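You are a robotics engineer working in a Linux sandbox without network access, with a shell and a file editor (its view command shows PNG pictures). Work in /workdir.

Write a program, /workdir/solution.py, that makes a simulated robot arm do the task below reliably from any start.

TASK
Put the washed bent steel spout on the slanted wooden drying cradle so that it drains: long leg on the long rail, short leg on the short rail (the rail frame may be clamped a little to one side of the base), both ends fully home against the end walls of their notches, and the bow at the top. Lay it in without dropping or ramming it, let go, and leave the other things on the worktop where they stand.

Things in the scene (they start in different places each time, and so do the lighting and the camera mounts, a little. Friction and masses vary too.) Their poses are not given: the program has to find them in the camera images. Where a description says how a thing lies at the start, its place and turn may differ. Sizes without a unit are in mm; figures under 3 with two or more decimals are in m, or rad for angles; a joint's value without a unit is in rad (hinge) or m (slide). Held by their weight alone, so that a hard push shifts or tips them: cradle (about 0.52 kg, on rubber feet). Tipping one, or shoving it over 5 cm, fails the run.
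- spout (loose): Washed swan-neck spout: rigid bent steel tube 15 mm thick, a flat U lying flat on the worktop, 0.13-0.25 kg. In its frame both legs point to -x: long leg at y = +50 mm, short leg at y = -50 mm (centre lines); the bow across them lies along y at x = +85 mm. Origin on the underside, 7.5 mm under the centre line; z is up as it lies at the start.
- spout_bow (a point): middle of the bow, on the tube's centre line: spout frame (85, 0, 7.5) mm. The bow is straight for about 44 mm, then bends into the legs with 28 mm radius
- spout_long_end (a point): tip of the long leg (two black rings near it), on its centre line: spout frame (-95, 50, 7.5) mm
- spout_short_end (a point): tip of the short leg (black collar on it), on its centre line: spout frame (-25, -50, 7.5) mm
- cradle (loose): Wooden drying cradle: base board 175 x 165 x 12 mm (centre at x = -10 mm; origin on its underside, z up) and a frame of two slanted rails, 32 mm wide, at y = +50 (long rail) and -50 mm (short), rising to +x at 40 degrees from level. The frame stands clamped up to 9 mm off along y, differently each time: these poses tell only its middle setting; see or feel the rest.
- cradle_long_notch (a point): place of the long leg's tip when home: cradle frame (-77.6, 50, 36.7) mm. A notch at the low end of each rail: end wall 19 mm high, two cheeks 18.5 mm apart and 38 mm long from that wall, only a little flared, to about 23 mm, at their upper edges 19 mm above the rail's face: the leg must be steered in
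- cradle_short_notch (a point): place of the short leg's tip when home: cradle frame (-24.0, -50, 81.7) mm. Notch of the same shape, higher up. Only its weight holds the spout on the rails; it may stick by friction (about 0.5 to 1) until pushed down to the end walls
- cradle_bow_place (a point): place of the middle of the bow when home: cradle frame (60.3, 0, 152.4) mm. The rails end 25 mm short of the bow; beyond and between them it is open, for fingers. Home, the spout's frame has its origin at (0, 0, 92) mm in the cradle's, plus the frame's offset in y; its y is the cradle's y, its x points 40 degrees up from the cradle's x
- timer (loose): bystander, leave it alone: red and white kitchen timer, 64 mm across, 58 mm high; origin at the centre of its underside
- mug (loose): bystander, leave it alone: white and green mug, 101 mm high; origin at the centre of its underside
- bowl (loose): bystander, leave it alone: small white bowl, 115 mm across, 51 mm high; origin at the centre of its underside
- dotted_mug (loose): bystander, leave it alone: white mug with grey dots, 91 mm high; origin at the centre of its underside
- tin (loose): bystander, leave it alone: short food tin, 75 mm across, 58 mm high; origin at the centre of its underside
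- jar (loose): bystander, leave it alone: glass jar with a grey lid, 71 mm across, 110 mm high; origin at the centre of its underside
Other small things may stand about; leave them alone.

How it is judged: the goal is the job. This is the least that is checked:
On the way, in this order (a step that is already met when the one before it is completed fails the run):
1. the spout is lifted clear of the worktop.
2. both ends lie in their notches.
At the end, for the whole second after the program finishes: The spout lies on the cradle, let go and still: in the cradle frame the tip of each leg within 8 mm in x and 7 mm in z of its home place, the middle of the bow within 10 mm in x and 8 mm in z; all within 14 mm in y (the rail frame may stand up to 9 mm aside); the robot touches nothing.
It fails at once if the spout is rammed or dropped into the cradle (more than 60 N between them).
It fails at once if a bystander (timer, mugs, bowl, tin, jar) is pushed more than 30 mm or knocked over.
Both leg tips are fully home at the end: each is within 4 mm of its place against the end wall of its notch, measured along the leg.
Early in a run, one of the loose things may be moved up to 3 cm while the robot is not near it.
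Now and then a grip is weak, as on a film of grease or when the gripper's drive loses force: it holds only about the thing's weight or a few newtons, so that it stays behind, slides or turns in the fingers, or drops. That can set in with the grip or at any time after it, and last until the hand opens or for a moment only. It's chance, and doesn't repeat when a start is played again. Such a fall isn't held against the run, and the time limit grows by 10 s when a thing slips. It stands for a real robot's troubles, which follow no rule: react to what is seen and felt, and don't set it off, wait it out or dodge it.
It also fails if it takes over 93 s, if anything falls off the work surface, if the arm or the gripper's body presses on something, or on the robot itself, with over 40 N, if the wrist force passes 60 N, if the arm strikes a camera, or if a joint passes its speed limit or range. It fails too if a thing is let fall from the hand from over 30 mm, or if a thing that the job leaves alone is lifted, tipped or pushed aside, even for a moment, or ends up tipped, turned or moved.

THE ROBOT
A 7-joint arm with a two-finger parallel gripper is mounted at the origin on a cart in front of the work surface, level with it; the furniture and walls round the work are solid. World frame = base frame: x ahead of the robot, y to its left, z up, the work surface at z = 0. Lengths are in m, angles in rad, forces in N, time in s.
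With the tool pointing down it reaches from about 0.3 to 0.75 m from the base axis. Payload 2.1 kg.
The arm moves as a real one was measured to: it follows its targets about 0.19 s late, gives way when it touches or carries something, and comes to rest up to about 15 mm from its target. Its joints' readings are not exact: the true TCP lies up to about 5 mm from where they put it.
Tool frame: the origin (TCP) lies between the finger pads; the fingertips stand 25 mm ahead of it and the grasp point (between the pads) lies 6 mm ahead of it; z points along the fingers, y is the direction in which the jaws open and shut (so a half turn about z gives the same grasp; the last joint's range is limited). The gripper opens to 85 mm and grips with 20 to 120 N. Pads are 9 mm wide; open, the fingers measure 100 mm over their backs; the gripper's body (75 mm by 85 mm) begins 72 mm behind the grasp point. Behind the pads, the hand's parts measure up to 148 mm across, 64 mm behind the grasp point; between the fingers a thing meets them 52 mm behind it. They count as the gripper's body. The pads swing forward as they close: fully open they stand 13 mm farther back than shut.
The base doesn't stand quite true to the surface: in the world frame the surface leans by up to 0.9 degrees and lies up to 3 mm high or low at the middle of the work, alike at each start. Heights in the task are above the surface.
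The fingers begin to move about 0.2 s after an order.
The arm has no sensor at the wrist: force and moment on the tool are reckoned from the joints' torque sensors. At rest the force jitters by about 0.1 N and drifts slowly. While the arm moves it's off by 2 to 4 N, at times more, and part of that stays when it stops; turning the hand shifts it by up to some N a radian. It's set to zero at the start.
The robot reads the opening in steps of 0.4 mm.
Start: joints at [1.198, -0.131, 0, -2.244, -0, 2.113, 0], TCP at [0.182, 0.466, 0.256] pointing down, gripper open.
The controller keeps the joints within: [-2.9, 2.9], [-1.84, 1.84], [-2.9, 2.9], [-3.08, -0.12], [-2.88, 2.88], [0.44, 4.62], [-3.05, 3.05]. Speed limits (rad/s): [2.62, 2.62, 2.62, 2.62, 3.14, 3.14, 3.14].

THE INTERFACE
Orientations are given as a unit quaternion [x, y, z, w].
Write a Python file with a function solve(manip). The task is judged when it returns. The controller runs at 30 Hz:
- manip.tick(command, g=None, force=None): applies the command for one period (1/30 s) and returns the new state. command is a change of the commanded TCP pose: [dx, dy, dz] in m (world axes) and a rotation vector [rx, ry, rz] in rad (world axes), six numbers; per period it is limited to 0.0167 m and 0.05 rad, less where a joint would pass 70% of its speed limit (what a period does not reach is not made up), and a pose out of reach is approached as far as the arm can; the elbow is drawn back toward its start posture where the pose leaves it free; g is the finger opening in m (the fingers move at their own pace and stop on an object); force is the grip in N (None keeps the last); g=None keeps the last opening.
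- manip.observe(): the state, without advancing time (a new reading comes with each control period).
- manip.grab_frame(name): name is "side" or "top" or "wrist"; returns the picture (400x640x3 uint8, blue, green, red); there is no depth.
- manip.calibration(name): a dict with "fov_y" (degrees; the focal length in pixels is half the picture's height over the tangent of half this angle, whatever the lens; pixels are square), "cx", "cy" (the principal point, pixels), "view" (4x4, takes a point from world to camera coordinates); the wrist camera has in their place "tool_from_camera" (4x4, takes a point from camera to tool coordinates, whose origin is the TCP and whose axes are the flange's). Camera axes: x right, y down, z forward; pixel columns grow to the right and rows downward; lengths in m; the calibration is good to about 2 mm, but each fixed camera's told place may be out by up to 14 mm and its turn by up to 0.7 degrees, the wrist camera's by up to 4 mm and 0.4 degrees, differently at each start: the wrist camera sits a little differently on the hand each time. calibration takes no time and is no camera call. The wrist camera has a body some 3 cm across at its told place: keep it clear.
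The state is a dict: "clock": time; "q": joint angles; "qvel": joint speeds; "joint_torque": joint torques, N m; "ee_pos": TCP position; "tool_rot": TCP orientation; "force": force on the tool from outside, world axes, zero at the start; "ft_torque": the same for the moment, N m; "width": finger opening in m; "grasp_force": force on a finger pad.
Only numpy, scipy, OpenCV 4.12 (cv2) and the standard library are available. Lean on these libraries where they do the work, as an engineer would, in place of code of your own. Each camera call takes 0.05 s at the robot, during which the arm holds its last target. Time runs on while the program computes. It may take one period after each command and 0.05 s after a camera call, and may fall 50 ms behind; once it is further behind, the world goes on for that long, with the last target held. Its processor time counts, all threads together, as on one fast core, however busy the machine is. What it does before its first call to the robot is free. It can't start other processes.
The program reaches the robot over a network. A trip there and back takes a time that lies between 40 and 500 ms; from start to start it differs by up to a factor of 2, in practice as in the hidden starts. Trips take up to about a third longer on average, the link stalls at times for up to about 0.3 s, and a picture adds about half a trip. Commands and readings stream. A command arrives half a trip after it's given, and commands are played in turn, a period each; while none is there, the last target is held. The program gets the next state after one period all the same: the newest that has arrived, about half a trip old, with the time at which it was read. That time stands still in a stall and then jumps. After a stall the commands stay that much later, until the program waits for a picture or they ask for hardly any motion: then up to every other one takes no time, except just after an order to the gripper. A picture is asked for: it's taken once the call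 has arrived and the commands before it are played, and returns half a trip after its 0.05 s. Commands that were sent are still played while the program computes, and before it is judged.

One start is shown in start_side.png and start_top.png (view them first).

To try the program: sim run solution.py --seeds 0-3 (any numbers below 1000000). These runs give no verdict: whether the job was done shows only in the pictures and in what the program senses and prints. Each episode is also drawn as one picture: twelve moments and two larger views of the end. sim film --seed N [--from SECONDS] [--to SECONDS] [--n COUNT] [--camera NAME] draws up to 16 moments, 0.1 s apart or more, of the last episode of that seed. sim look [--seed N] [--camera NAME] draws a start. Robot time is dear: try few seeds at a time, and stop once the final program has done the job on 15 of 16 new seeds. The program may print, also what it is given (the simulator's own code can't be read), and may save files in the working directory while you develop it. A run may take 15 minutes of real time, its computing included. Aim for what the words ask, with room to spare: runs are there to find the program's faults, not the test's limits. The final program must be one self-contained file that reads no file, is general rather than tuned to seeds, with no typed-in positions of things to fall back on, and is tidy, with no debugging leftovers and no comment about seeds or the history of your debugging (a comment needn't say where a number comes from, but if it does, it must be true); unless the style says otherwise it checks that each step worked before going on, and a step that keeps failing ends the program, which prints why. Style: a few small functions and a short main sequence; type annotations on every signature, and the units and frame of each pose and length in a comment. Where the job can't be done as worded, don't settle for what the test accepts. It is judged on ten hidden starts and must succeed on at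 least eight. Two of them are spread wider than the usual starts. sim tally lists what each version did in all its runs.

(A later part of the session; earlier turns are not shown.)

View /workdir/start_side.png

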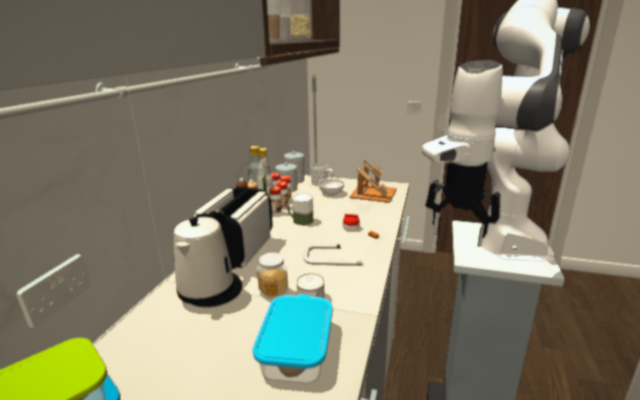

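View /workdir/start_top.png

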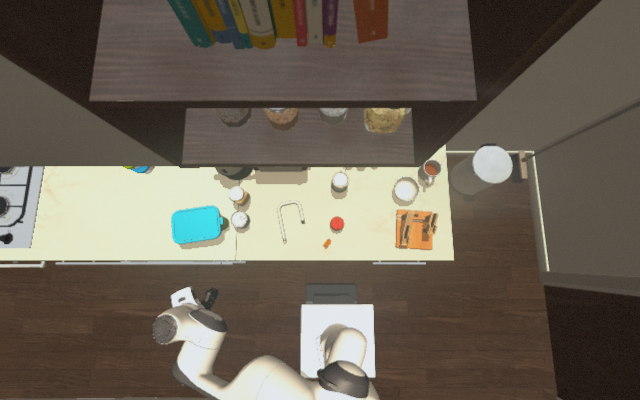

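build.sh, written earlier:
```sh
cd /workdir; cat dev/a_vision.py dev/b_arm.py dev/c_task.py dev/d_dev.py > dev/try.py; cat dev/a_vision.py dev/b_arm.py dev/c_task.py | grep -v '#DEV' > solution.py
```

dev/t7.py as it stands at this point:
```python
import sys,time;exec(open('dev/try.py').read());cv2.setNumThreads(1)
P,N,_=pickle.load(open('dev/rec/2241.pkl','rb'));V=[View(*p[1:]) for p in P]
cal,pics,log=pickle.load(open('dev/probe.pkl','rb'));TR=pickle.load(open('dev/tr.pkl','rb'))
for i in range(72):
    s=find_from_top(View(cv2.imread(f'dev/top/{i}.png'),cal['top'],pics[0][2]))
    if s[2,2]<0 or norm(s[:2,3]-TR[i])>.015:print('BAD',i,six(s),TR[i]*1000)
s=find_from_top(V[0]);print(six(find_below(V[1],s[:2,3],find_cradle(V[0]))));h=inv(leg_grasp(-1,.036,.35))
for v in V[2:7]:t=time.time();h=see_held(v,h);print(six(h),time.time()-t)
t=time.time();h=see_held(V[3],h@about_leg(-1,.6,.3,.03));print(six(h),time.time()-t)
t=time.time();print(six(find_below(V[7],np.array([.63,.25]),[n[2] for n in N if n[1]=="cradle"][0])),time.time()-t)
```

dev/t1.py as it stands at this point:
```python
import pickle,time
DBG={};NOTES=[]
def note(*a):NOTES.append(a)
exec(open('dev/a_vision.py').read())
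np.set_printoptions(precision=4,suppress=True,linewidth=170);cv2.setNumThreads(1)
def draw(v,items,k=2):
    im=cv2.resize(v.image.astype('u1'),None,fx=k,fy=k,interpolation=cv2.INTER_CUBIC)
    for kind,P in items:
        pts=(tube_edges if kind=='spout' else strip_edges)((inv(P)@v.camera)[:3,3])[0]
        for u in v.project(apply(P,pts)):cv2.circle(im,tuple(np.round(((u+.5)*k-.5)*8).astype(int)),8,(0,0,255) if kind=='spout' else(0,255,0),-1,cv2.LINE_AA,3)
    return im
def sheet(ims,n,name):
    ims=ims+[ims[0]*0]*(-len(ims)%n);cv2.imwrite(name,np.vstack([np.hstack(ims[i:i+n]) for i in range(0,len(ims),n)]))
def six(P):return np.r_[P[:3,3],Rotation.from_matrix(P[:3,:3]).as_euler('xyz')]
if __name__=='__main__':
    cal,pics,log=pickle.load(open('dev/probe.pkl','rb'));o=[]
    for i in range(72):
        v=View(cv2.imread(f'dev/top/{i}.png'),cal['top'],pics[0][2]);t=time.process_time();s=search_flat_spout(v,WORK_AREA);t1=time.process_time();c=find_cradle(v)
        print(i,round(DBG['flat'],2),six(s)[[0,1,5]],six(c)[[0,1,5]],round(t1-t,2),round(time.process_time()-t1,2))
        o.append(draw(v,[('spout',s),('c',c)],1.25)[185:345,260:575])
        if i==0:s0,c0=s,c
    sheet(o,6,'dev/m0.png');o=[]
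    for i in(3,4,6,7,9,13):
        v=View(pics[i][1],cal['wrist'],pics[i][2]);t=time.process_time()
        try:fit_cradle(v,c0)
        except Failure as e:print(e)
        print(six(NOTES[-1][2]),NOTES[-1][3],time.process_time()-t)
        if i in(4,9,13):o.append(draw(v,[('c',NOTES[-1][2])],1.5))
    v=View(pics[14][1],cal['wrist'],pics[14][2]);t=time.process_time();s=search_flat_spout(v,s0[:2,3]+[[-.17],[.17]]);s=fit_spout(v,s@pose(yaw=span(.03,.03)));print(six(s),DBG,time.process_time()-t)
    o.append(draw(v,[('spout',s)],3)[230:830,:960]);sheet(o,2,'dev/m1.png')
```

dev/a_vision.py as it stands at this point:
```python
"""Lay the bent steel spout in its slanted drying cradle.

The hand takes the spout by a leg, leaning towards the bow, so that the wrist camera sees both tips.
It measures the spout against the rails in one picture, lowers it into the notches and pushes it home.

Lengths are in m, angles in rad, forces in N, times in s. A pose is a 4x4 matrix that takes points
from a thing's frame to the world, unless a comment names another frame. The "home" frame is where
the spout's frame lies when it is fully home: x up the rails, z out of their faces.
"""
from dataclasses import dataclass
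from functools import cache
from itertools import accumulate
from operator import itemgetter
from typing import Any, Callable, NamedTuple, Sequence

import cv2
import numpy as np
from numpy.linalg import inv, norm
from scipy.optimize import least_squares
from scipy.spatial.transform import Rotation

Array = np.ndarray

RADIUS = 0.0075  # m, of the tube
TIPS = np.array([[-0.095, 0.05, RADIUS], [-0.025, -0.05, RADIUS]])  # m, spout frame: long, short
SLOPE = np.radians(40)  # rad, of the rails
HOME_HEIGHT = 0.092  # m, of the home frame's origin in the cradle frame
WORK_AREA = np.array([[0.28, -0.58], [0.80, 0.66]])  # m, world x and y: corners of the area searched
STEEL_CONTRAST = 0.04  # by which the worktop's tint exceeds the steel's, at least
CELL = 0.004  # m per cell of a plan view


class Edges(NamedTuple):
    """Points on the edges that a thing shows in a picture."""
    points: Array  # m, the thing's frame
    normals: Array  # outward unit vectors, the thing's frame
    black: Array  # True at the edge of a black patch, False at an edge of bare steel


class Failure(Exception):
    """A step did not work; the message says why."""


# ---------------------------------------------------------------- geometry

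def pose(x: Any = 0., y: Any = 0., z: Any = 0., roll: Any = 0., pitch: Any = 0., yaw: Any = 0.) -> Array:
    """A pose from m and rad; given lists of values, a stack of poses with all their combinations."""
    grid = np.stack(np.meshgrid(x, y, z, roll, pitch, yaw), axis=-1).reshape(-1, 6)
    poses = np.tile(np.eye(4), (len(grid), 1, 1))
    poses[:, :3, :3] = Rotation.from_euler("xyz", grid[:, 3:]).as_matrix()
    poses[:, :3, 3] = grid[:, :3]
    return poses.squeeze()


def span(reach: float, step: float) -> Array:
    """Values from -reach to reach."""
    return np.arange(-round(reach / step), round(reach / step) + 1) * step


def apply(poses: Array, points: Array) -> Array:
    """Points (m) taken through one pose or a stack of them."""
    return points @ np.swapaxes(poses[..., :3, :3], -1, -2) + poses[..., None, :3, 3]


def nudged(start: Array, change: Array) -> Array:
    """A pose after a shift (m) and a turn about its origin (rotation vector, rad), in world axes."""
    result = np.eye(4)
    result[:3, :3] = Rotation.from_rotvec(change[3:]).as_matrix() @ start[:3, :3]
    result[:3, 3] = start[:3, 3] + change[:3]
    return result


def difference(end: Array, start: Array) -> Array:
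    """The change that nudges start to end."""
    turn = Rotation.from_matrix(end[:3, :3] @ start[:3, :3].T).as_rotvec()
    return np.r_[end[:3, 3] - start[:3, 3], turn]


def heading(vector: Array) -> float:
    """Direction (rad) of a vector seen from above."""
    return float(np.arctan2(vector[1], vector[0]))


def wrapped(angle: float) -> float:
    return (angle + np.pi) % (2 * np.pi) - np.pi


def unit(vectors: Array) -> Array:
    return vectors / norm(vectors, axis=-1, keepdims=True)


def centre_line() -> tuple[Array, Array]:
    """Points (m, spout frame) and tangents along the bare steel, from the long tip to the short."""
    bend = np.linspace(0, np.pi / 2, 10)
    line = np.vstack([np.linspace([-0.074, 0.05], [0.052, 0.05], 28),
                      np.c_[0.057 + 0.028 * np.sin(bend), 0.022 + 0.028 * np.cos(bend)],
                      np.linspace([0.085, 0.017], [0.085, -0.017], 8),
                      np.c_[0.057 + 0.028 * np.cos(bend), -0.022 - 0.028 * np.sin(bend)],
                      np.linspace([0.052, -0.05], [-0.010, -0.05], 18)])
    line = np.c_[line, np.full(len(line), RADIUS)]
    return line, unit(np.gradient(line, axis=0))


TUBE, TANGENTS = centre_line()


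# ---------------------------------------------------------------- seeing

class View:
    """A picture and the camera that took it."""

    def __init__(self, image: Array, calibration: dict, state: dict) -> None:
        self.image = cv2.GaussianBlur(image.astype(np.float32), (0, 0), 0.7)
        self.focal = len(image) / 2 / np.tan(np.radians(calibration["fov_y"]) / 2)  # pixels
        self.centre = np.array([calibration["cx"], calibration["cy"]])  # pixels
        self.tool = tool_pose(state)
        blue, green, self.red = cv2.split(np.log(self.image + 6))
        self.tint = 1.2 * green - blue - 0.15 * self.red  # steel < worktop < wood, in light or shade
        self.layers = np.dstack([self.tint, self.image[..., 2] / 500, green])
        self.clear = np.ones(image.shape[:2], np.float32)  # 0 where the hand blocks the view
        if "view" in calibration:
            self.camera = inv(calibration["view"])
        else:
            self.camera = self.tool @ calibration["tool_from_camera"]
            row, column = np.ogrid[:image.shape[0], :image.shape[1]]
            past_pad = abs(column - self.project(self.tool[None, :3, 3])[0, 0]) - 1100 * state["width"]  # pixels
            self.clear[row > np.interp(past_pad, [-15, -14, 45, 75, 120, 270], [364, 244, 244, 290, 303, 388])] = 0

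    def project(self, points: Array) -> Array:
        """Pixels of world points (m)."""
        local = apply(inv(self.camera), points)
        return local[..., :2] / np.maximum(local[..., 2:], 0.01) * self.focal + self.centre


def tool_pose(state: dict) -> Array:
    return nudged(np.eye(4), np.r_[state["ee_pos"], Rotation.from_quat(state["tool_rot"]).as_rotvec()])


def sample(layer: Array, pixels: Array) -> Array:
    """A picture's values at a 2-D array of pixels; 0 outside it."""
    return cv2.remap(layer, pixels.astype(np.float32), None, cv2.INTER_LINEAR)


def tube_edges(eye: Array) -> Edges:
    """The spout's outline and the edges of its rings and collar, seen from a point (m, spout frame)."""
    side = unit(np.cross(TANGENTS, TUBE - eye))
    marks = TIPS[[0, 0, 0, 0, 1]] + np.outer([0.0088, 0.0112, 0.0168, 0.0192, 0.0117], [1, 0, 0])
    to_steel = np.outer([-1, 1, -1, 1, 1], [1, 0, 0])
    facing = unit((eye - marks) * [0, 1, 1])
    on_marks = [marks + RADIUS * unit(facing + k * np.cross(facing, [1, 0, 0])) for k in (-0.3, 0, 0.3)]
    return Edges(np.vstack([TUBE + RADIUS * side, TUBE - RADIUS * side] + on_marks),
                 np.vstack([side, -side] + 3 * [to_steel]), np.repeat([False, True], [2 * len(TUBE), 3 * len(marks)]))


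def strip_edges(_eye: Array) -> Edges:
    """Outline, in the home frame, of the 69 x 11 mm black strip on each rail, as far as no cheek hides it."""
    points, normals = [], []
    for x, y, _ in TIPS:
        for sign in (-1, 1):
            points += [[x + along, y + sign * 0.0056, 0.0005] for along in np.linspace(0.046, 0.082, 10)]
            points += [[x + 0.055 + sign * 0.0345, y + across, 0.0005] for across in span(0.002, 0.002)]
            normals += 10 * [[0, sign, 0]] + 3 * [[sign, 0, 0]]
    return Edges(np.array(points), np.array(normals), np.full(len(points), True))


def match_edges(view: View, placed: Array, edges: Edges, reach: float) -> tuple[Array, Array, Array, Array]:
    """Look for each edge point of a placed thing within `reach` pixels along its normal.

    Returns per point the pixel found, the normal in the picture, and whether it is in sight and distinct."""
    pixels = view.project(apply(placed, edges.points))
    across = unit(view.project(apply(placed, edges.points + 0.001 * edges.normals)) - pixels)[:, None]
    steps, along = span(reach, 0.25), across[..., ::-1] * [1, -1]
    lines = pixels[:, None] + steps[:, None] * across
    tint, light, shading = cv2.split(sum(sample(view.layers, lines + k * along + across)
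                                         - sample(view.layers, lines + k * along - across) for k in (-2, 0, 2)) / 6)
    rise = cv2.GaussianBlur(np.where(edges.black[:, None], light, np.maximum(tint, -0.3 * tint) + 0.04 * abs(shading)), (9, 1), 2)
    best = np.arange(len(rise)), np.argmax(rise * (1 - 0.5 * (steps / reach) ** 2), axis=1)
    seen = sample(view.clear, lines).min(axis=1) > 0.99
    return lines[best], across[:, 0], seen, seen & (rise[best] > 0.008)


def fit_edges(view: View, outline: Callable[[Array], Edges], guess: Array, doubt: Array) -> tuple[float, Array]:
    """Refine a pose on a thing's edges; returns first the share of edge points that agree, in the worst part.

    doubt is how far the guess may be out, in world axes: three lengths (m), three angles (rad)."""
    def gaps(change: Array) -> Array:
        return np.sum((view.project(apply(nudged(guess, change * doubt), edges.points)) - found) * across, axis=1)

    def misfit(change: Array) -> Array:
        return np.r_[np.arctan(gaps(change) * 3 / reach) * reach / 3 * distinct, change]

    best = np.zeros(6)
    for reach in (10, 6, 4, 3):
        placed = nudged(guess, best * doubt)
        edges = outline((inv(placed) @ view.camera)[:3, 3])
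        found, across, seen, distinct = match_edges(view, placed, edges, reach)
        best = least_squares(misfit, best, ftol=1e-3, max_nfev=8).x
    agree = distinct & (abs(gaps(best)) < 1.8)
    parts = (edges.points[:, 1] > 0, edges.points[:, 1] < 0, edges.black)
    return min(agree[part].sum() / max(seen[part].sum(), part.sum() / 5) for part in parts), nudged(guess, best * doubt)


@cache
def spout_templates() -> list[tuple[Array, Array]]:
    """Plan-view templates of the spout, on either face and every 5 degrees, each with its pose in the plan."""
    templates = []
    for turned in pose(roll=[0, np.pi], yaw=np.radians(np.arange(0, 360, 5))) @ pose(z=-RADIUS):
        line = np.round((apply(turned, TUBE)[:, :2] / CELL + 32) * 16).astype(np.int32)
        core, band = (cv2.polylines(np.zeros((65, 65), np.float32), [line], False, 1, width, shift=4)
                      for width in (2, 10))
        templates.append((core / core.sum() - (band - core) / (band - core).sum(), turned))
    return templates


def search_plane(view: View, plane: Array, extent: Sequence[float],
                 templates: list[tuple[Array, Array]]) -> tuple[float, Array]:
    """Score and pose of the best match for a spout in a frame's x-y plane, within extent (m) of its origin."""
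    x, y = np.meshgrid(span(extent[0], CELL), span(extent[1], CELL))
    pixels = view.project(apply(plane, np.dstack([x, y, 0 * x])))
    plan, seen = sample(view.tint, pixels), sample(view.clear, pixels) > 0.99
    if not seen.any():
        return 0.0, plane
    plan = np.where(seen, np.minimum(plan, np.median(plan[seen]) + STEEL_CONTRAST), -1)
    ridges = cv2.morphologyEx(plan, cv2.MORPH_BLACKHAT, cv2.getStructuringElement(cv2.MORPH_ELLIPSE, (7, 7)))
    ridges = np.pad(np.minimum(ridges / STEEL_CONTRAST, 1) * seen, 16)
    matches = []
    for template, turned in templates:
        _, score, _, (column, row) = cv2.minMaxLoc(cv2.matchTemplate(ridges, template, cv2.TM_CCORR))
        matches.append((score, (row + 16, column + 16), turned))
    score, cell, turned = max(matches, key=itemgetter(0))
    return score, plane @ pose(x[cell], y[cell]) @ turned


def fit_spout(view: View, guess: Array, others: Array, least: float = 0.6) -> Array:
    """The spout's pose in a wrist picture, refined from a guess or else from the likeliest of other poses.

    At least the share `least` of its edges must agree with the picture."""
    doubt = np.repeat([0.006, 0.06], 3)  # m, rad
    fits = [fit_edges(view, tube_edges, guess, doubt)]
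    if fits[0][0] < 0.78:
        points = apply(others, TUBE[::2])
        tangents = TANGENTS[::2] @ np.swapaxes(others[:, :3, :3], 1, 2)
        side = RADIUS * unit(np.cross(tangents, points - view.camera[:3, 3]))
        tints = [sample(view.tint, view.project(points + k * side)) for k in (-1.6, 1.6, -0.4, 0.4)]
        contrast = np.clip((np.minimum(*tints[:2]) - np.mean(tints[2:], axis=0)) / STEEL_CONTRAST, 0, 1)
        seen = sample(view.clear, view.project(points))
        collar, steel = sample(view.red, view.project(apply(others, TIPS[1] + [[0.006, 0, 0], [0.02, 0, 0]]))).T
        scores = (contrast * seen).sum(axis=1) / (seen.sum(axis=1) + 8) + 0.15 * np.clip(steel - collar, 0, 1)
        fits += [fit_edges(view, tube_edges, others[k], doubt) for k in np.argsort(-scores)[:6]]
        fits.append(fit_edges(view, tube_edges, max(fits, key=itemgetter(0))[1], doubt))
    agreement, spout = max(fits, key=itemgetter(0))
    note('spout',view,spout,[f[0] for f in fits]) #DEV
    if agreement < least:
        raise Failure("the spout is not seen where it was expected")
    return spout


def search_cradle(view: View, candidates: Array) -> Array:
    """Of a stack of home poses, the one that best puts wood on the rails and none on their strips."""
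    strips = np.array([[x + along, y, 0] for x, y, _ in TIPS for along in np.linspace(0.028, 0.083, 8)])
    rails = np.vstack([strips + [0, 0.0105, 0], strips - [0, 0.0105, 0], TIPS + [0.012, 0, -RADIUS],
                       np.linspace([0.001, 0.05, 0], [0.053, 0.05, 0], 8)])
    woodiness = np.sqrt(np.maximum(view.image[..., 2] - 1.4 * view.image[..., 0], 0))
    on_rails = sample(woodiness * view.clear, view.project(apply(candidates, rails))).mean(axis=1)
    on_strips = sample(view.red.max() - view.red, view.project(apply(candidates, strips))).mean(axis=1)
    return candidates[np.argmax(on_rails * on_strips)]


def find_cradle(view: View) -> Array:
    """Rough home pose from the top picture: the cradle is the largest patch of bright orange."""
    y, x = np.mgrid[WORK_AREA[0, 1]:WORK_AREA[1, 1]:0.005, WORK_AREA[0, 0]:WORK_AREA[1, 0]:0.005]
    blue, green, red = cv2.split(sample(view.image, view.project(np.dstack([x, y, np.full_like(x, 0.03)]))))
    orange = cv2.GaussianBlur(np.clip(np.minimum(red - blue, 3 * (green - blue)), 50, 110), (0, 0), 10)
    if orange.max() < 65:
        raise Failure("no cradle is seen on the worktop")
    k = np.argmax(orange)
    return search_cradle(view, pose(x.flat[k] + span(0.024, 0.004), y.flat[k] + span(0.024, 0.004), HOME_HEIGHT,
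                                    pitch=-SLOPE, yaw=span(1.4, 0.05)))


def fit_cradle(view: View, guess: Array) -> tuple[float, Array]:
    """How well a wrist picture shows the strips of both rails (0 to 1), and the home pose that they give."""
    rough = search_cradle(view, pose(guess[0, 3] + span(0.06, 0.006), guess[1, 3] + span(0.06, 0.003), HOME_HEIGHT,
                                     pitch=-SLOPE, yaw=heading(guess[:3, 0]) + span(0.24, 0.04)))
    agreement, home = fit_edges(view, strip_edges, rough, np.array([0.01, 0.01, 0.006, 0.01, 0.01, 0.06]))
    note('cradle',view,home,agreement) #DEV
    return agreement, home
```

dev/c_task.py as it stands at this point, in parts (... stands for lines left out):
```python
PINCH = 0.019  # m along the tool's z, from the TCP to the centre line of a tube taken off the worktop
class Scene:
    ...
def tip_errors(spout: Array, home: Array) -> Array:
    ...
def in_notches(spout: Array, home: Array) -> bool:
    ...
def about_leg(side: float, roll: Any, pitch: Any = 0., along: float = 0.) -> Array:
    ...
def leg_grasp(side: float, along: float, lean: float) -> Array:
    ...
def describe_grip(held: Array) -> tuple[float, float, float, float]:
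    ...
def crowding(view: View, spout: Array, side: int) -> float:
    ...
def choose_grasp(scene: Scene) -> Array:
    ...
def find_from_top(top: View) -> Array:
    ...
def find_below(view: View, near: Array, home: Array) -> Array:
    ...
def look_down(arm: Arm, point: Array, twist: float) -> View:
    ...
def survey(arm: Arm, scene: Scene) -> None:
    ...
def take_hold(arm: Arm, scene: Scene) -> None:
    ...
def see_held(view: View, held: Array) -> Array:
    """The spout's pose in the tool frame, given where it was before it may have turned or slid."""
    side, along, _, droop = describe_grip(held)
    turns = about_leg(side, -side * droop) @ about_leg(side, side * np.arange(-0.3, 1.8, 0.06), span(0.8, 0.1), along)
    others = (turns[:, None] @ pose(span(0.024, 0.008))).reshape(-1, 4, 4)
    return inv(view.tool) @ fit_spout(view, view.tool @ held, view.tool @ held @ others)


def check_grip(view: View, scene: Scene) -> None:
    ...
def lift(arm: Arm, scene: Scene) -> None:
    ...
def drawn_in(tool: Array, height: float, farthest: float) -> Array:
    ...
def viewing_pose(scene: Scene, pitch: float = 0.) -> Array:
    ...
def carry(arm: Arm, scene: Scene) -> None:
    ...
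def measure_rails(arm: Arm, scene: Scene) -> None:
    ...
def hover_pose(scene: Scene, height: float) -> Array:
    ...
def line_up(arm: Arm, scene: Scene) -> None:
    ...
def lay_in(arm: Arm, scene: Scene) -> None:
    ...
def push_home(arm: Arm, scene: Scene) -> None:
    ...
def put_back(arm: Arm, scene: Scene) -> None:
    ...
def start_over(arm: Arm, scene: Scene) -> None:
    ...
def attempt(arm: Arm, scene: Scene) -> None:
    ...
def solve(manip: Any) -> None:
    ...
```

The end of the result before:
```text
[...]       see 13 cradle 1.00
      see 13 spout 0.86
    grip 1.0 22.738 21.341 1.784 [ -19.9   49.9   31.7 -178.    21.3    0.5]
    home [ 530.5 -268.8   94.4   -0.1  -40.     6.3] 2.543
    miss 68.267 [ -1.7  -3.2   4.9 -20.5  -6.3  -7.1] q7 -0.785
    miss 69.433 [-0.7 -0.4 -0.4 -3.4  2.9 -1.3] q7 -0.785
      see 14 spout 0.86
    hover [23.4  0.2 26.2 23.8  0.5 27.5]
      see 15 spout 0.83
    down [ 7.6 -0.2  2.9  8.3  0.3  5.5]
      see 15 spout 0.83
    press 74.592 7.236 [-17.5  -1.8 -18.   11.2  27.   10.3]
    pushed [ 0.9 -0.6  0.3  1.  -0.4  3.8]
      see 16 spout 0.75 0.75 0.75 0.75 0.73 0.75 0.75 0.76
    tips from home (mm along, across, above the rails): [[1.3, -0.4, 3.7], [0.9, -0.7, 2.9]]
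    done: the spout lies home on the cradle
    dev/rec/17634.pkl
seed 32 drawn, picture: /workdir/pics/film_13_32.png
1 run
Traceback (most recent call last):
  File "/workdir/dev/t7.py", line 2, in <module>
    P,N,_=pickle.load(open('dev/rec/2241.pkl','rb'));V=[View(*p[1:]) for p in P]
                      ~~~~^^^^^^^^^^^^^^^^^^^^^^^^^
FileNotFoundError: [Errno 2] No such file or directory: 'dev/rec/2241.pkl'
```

```bash
cd /workdir; cat > dev/t8.py <<'E'
import sys;sys.path.insert(0,'dev')
from t1 import *
o=[]
for n,i in((34863,6),(17634,7),(17634,4),(17634,2)):
    P,N,_=pickle.load(open(f'dev/rec/{n}.pkl','rb'));v=View(*P[i][1:]);o+=[draw(v,[k[1:] for k in N if k[0]==i],1.5)[:,:640],cv2.resize(cv2.cvtColor(np.clip((v.tint-np.median(v.tint))*600+128,0,255).astype('u1'),8),None,fx=1.5,fy=1.5)[:,:640]]
sheet(o[:5]+[o[6]],3,'dev/m.png')
E
python3 dev/t8.py
```

View /workdir/dev/m.png

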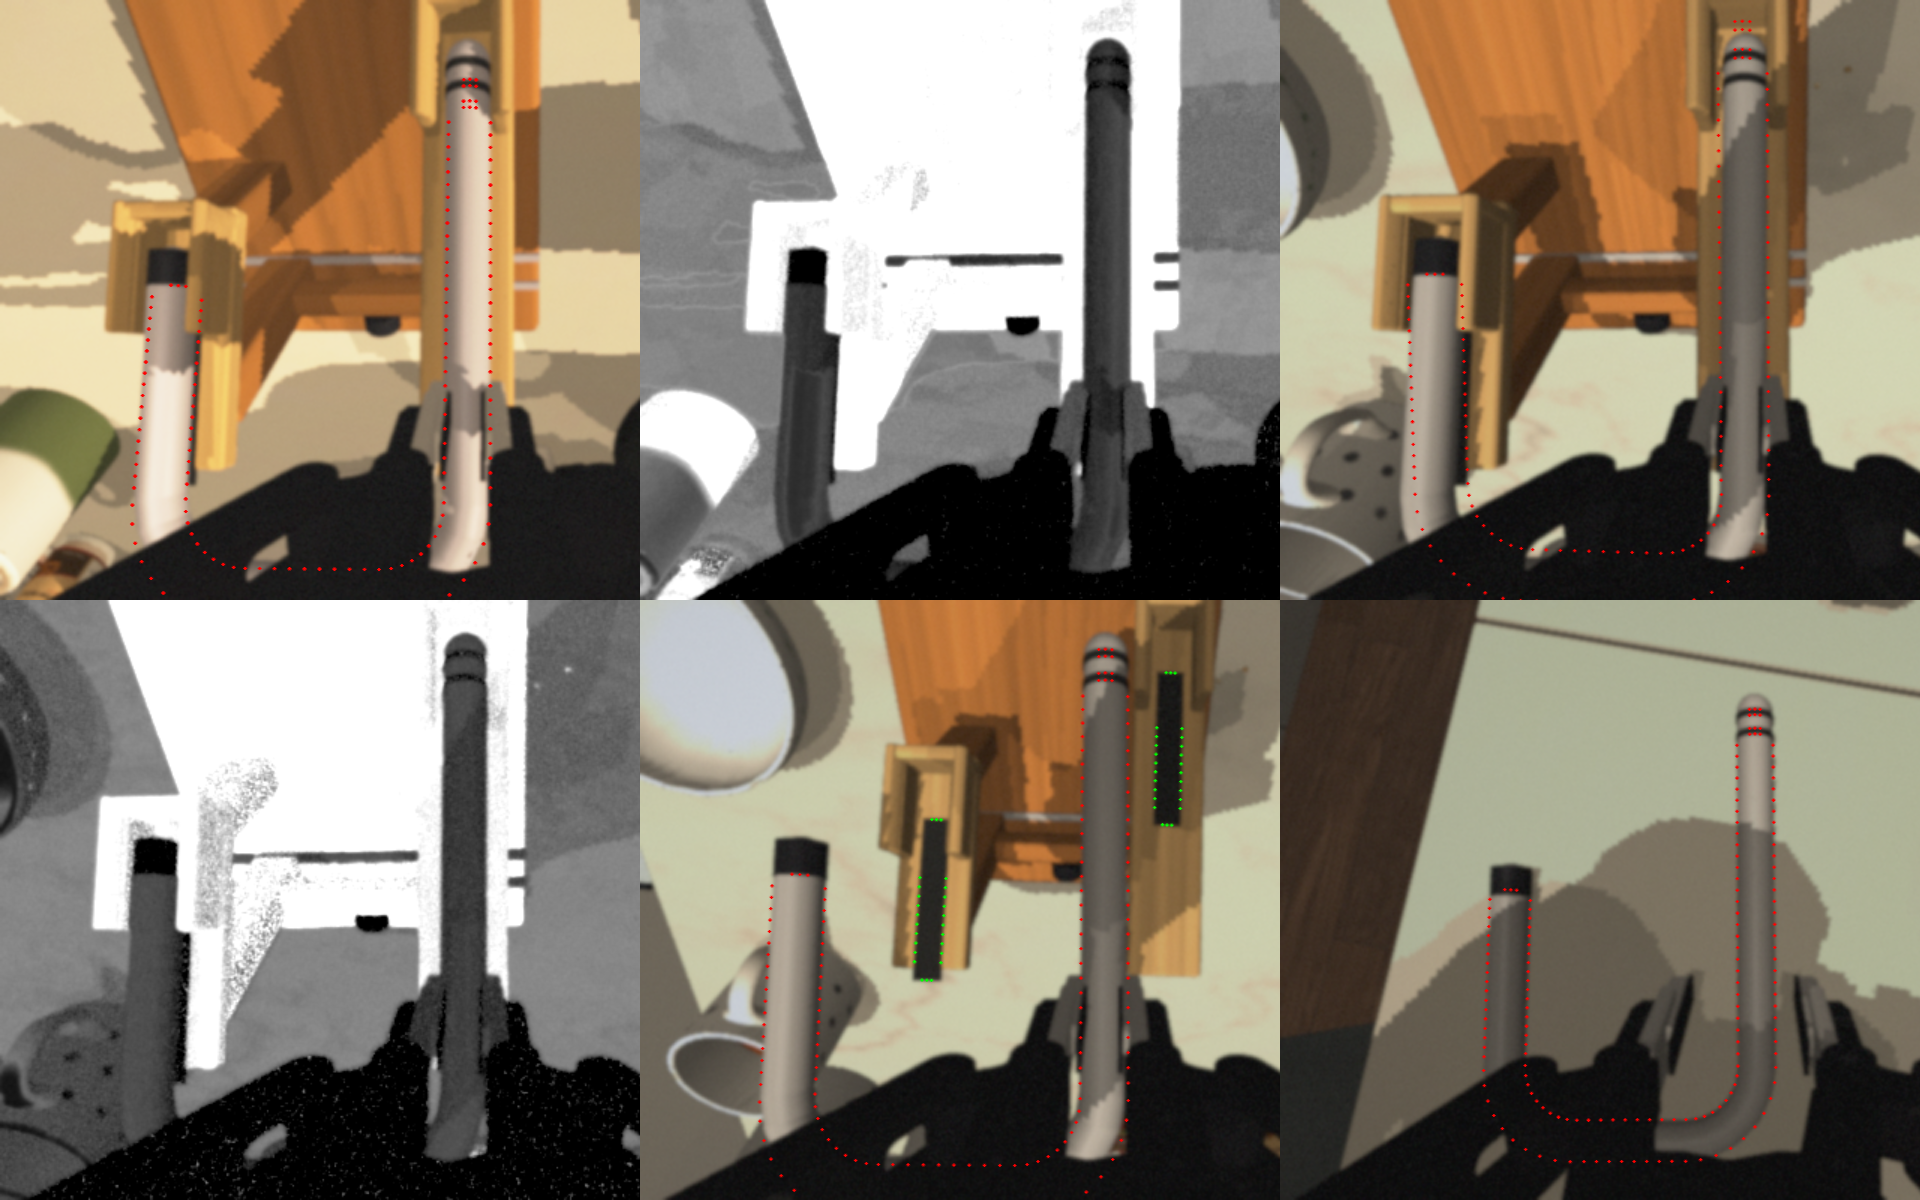

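```bash
cd /workdir; cat > dev/t9.py <<'E'
import sys,time,glob;exec(open('dev/try.py').read());cv2.setNumThreads(1)
from multiprocessing import Pool
def note(k,v,P,i):DBG['a']=i
def one(f):
    P,N,_=pickle.load(open(f,'rb'));N={i:p for i,k,p in N if k=='spout'};r=np.random.default_rng(0);prev=None;out=[];W=[]
    for i,p in N.items():
        v=View(*P[i][1:]);held=.004<P[i][3]['width']<.02
        g=v.tool@prev if held and prev is not None else p
        try:q=v.tool@see_held(v,inv(v.tool)@g) if held else fit_spout(v,g,g@pose(span(.004,.004),span(.004,.004)))
        except Failure:q=g
        a=max(DBG['a']);d=abs(tip_errors(q,g)).max(0)*1000;prev=inv(v.tool)@q if held else None;bad=0;wide=0
        for k in range(6):
            s=q@pose(*r.uniform(-.003,.003,3),*r.uniform(-.02,.02,3))
            try:e=v.tool@see_held(v,inv(v.tool)@s) if held else fit_spout(v,s,s@pose(span(.008,.004),span(.004,.004)));bad+=np.any(abs(tip_errors(e,q))>[.002,.002,.005])
            except Failure:bad+=1
        if held:
          side,al,_,_=describe_grip(prev)
          for k in range(3):
            s=prev@pose(r.uniform(-.015,.015))@about_leg(side,0.,r.uniform(-.5,.5),al)
            try:e=v.tool@see_held(v,s);wide+=np.any(abs(tip_errors(e,q))>[.003,.003,.006])
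            except Failure:wide+=1
        W.append((a,bad,wide,held))
        if a<.85 or d.max()>3 or bad or wide:out.append(f'{f} {i} held={held} {a:.2f} {d} bad {bad} wide {wide}')
    return out,W
R_=Pool(4).map(one,sorted(glob.glob('dev/rec/*.pkl')));print('\n'.join(sum([r[0] for r in R_],[])));W=np.array(sum([r[1] for r in R_],[]));print(len(W),W.sum(0))
E
python3 - <<'E'
s=open('dev/a_vision.py').read()
s=s.replace('''    best = np.arange(len(rise)), np.argmax(rise * (1 - 0.5 * (steps / reach) ** 2), axis=1)''','''    peaks = np.tanh(rise / 0.02) * (rise == cv2.dilate(rise, np.ones((1, 5))))  # of strong edges the nearest wins
    best = np.arange(len(rise)), np.argmax(peaks * (1 - 0.5 * abs(steps / reach)), axis=1)''').replace('0.0192, 0.0117]','0.0192, 0.012]')
s=s.replace('''    steps, along = span(reach, 0.25)''','''    steps, along = span(reach, 0.25)''')
open('dev/a_vision.py','w').write(s)
E
sh dev/build.sh; OMP_NUM_THREADS=1 python3 dev/t9.py
```

```text
dev/rec/17634.pkl 2 held=False 0.80 [0.1 0.  0.3] bad 0 wide 0
dev/rec/17634.pkl 4 held=True 0.71 [0.6 0.5 1.2] bad 0 wide 3
dev/rec/17634.pkl 6 held=True 0.77 [0.2 0.4 1.4] bad 0 wide 3
dev/rec/17634.pkl 7 held=True 0.60 [ 68.   98.8 123.7] bad 6 wide 3
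dev/rec/17634.pkl 8 held=True 0.47 [0. 0. 0.] bad 6 wide 3
dev/rec/17634.pkl 11 held=False 0.80 [0.1 0.  0.3] bad 0 wide 0
dev/rec/17634.pkl 13 held=True 0.88 [0.8 0.9 0.4] bad 0 wide 1
dev/rec/17634.pkl 14 held=True 0.83 [0.4 0.4 1.3] bad 1 wide 2
dev/rec/17634.pkl 15 held=True 0.76 [0.1 0.1 1.2] bad 1 wide 3
dev/rec/17634.pkl 16 held=False 0.78 [0.1 0.1 0.3] bad 0 wide 0
dev/rec/3.pkl 4 held=True 0.80 [2.1 0.2 3.6] bad 0 wide 2
dev/rec/3.pkl 5 held=True 0.88 [4.8 1.4 9.5] bad 0 wide 0
dev/rec/3.pkl 8 held=False 0.74 [0.4 0.2 1.1] bad 0 wide 0
dev/rec/34863.pkl 2 held=False 0.80 [0.2 0.  0.5] bad 0 wide 0
dev/rec/34863.pkl 6 held=True 0.62 [0.4 0.6 0.3] bad 4 wide 2
dev/rec/34863.pkl 9 held=True 0.88 [0.8 1.  0.8] bad 0 wide 1
dev/rec/41758.pkl 2 held=False 0.80 [0.2 0.  0.5] bad 0 wide 0
dev/rec/41758.pkl 6 held=False 0.80 [0.2 0.  0.5] bad 0 wide 0
dev/rec/41758.pkl 11 held=False 0.81 [0.  0.  0.2] bad 0 wide 0
dev/rec/60878.pkl 4 held=True 0.96 [1.6 0.5 3.8] bad 0 wide 0
dev/rec/60878.pkl 6 held=True 1.00 [0.5 0.2 2.7] bad 0 wide 1
dev/rec/60878.pkl 7 held=True 0.95 [1.1 0.6 4.6] bad 0 wide 0
dev/rec/72832.pkl 2 held=False 0.80 [0.2 0.  0.6] bad 0 wide 0
57 [51.5 18.  24.  36. ]
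```

```bash
cd /workdir; cat > dev/t10.py <<'E'
import sys,time,glob;exec(open('dev/try.py').read())
# mean rectified look of the spout, in its own frame, over close looks and lifts
A=[]
x,y=np.meshgrid(np.arange(-.105,.1,.00025),np.arange(-.065,.065,.00025))
for f,i in[(17634,2),(72832,2),(60878,2),(72832,3),(34863,3),(60878,3)]:
    P,N,_=pickle.load(open(f'dev/rec/{f}.pkl','rb'));v=View(*P[i][1:]);p=[n[2] for n in N if n[0]==i][0]
    im=sample(P[i][1],v.project(apply(p,np.dstack([x,y,x*0+RADIUS]))));eye=(inv(p)@v.camera)[:3,3];e=tube_edges(eye)
    q=eye+(e.points-eye)*((RADIUS-eye[2])/(e.points[:,2]-eye[2]))[:,None]
    for k in q:cv2.circle(im,(int((k[0]+.105)*4000),int((k[1]+.065)*4000)),1,(0,0,255),-1)
    A.append(im);fo,ac,se,di=match_edges(v,p,e,4);g=((fo-v.project(apply(p,e.points)))*ac).sum(1);print(g[-10:-5],g[[2,10,20,76,84,94]],g[[60,66,72,134,140,146]])
cv2.imwrite('dev/m.png',np.vstack([np.hstack(A[i:i+2]) for i in(0,2,4)]))
E
python3 dev/t10.py
```

View /workdir/dev/m.png

```text
[0.5 0.2 0.5 0.2 2.8] [ 0.  -0.2  0.  -0.2 -0.2  0. ] [-0.5 -0.2 -0.5 -0.7 -0.5 -0.3]
[0.2 0.2 0.2 0.  2.5] [ 0.   0.   0.   0.   0.  -0.3] [ 0.3 -0.2 -0.2  0.  -0.2  0. ]
[ 0.   0.5  0.3  0.3 -0.5] [-0.2  0.   0.3  0.2  0.   0.3] [0.5 0.2 0.2 0.  0.  0.2]
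[0.3 0.3 0.7 0.  0.2] [-0.5 -0.5 -0.7 -0.8 -0.5 -0.5] [ 0.5 -0.2 -1.  -0.5 -0.5 -0.2]
[0.2 0.2 0.8 0.2 0.3] [-0.5 -0.5 -0.3 -0.7 -0.5 -1. ] [-0.5  0.  -0.5 -0.7 -0.2 -0.3]
[ 0.   0.5  0.2  0.2 -0.3] [-0.5 -0.8 -0.7 -0.2 -0.5 -0.7] [-0.7  0.2  0.  -2.8 -0.2  0. ]
```

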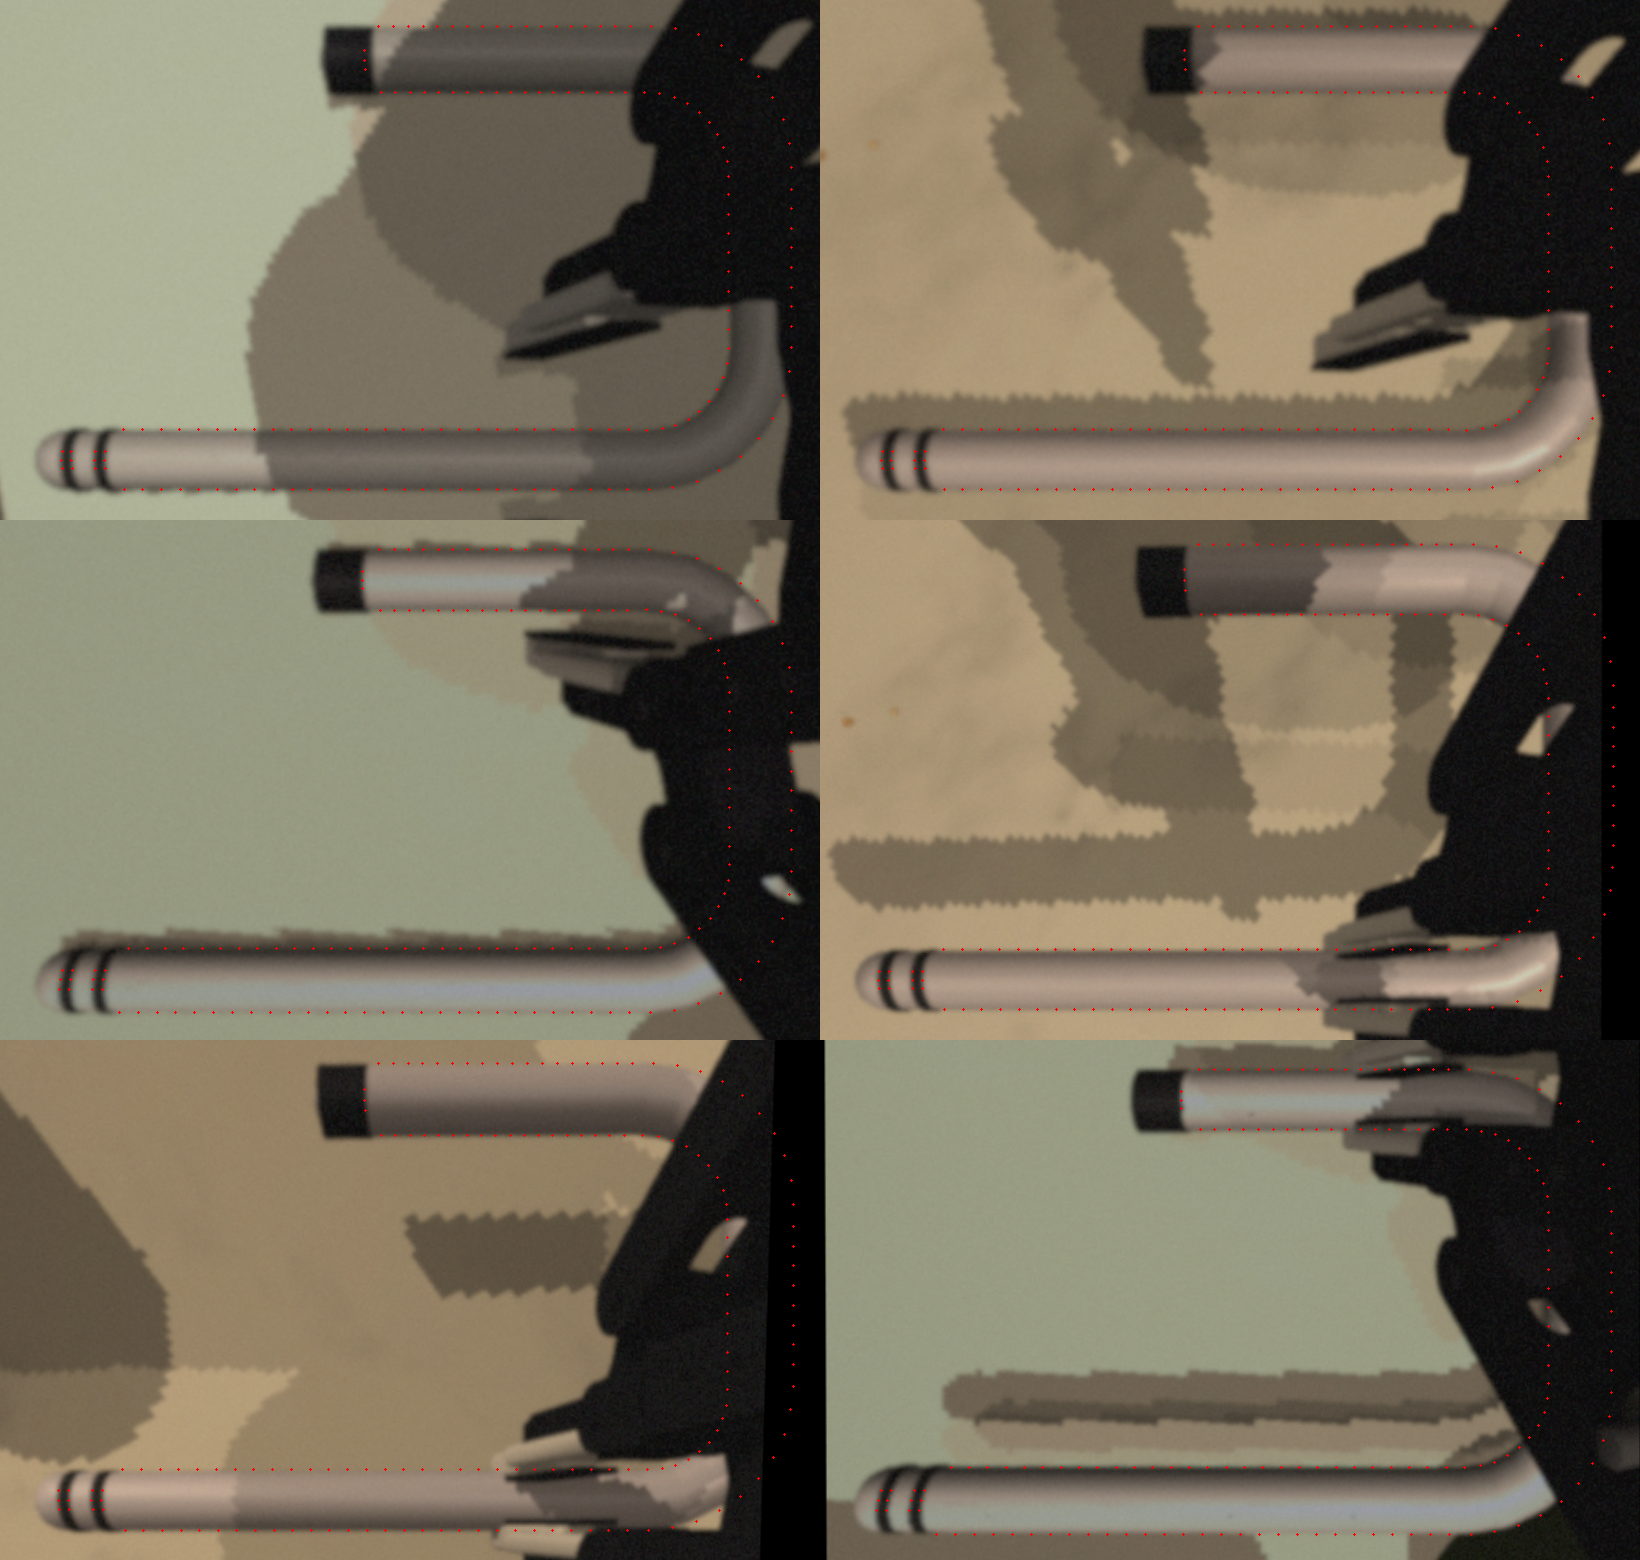

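```bash
cd /workdir; python3 - <<'E'
s=open('dev/a_vision.py').read()
a=s.index('def tube_edges');b=s.index('def strip_edges')
s=s[:a]+'''def tube_edges(eye: Array) -> Edges:
    """The spout's outline and the edges of its two rings and its collar, seen from a point (m, spout frame)."""
    side = unit(np.cross(TANGENTS, TUBE - eye))
    points, normals = [TUBE + 0.0073 * side, TUBE - 0.0073 * side], [side, -side]
    for leg, start, end, count in ((0, 0.0087, 0.0113, 3), (0, 0.0167, 0.0193, 3), (1, 0, 0.012, 7)):  # m from the tip
        facing = unit((eye - TIPS[leg]) * [0, 1, 1])
        arc = TIPS[leg] + RADIUS * unit(facing + np.outer(np.linspace(-0.3, 0.3, count), np.cross(facing, [1, 0, 0])))
        points += [arc + [start, 0, 0], arc + [end, 0, 0]]
        normals += count * [[-1, 0, 0]] + count * [[1, 0, 0]]
    points = np.vstack(points)
    return Edges(points, np.vstack(normals), np.arange(len(points)) >= 2 * len(TUBE))


'''+s[b:]
s=s.replace('[364, 244, 244, 290, 303, 388]','[358, 244, 244, 286, 297, 384]')
s=s.replace("np.where(edges.black[:, None], light,","np.where(edges.black[:, None], np.minimum(light, 0.15 * shading),")
s=s.replace('guess: Array, doubt: Array) -> tuple[float, Array]:','guess: Array, doubt: Array,\n              reaches: Sequence[float] = (10, 6, 4, 3)) -> tuple[float, Array]:').replace('for reach in (10, 6, 4, 3):','for reach in reaches:')
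a=s.index('    parts = (');b=s.index('@cache')
s=s[:a]+'''    part = 2 * edges.black + (edges.points[:, 1] > 0)
    shares = [agree[part == k].sum() / max(seen[part == k].sum(), np.sum(part == k) / 5) for k in np.unique(part)]
    return (min(shares) + np.mean(shares)) / 2, nudged(guess, best * doubt)


'''+s[b:]
s=s.replace('returns first the share of edge points that agree, in the worst part.','returns first how well all its parts agree with the picture (0 to 1).')
s=s.replace('three angles (rad)."""','three angles (rad).\n    reaches says how far (pixels) to look for the edges in each round."""')
a=s.index('def fit_spout');b=s.index('    agreement, spout = max(fits')
s=s[:a]+'''def likeliest_spouts(view: View, poses: Array) -> Array:
    """The few of a stack of poses that best put black at the rings and collar, and steel along the tube."""
    probes = TIPS[[0, 0, 1, 1, 0, 1]] + np.outer([0.01, 0.018, 0.002, 0.01, 0.028, 0.02], [1, 0, 0])
    darkest = sample(cv2.erode(view.red, np.ones((7, 7))), view.project(apply(poses, probes + [0, 0, 0.004])))
    marks = (np.clip(darkest[:, [4, 4, 5, 5]] - darkest[:, :4], 0, 0.4) * (darkest[:, :4] > 0)).mean(axis=1)
    kept = np.argsort(-marks)[:600]
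    points = apply(poses[kept], TUBE[::2])
    tangents = TANGENTS[::2] @ np.swapaxes(poses[kept, :3, :3], 1, 2)
    side = RADIUS * unit(np.cross(tangents, points - view.camera[:3, 3]))
    tints = np.array([sample(view.tint, view.project(points + k * side)) for k in (-1.4, 1.4, -0.6, 0.6)])
    contrast = np.clip((tints[:2] - tints[2:]) / STEEL_CONTRAST, 0, 1).mean(axis=0)
    seen = sample(view.clear, view.project(points))
    return poses[kept[np.argsort(-marks[kept] - (contrast * seen).sum(axis=1) / (seen.sum(axis=1) + 8))[:6]]]


def fit_spout(view: View, guess: Array, others: Array, least: float = 0.6) -> Array:
    """The spout's pose in a wrist picture, refined from a guess or else from the likeliest of other poses.

    It must agree with the picture by at least `least`."""
    doubt = np.repeat([0.006, 0.06], 3)  # m, rad
    fits = [fit_edges(view, tube_edges, guess, doubt, (4, 3, 3)), fit_edges(view, tube_edges, guess, doubt)]
    if max(fits, key=itemgetter(0))[0] < 0.8:
        fits += [fit_edges(view, tube_edges, other, doubt) for other in likeliest_spouts(view, others)]
        fits.append(fit_edges(view, tube_edges, max(fits, key=itemgetter(0))[1], doubt))
'''+s[b:]
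open('dev/a_vision.py','w').write(s)
s=open('dev/c_task.py').read()
s=s.replace('span(0.8, 0.1), along)','span(0.8, 0.05), along)').replace('pose(span(0.024, 0.008))','pose(span(0.024, 0.004))')
open('dev/c_task.py','w').write(s)
E
sh dev/build.sh; OMP_NUM_THREADS=1 python3 dev/t9.py
```

```text
dev/rec/17634.pkl 2 held=False 0.95 [1.6 0.1 3.7] bad 0 wide 0
dev/rec/17634.pkl 4 held=True 0.80 [0.7 0.5 1.1] bad 0 wide 0
dev/rec/17634.pkl 6 held=True 0.82 [0.5 0.6 1.1] bad 0 wide 0
dev/rec/17634.pkl 7 held=True 0.78 [0.8 1.1 1.9] bad 0 wide 1
dev/rec/17634.pkl 8 held=True 0.82 [0.6 0.8 0.6] bad 0 wide 0
dev/rec/17634.pkl 11 held=False 0.96 [1.6 0.1 3.5] bad 0 wide 0
dev/rec/17634.pkl 15 held=True 0.82 [0.2 0.2 0.8] bad 0 wide 0
dev/rec/3.pkl 8 held=False 0.83 [0.4 0.3 0.8] bad 0 wide 0
dev/rec/34863.pkl 2 held=False 0.96 [1.5 0.1 3.4] bad 0 wide 0
dev/rec/34863.pkl 6 held=True 0.70 [0.8 0.9 1.5] bad 0 wide 0
dev/rec/34863.pkl 9 held=True 0.71 [1.3 1.3 2.3] bad 0 wide 0
dev/rec/41758.pkl 2 held=False 1.00 [1.  0.2 3.1] bad 0 wide 0
dev/rec/41758.pkl 6 held=False 0.98 [1.6 0.1 3.8] bad 0 wide 0
dev/rec/41758.pkl 11 held=False 0.82 [0.3 0.1 0.8] bad 0 wide 0
dev/rec/60878.pkl 4 held=True 0.96 [1.6 0.2 5.5] bad 0 wide 0
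dev/rec/60878.pkl 6 held=True 1.00 [0.7 0.3 3.4] bad 0 wide 0
dev/rec/72832.pkl 2 held=False 0.97 [1.6 0.1 3.7] bad 0 wide 0
57 [53.6  0.   1.  36. ]
```

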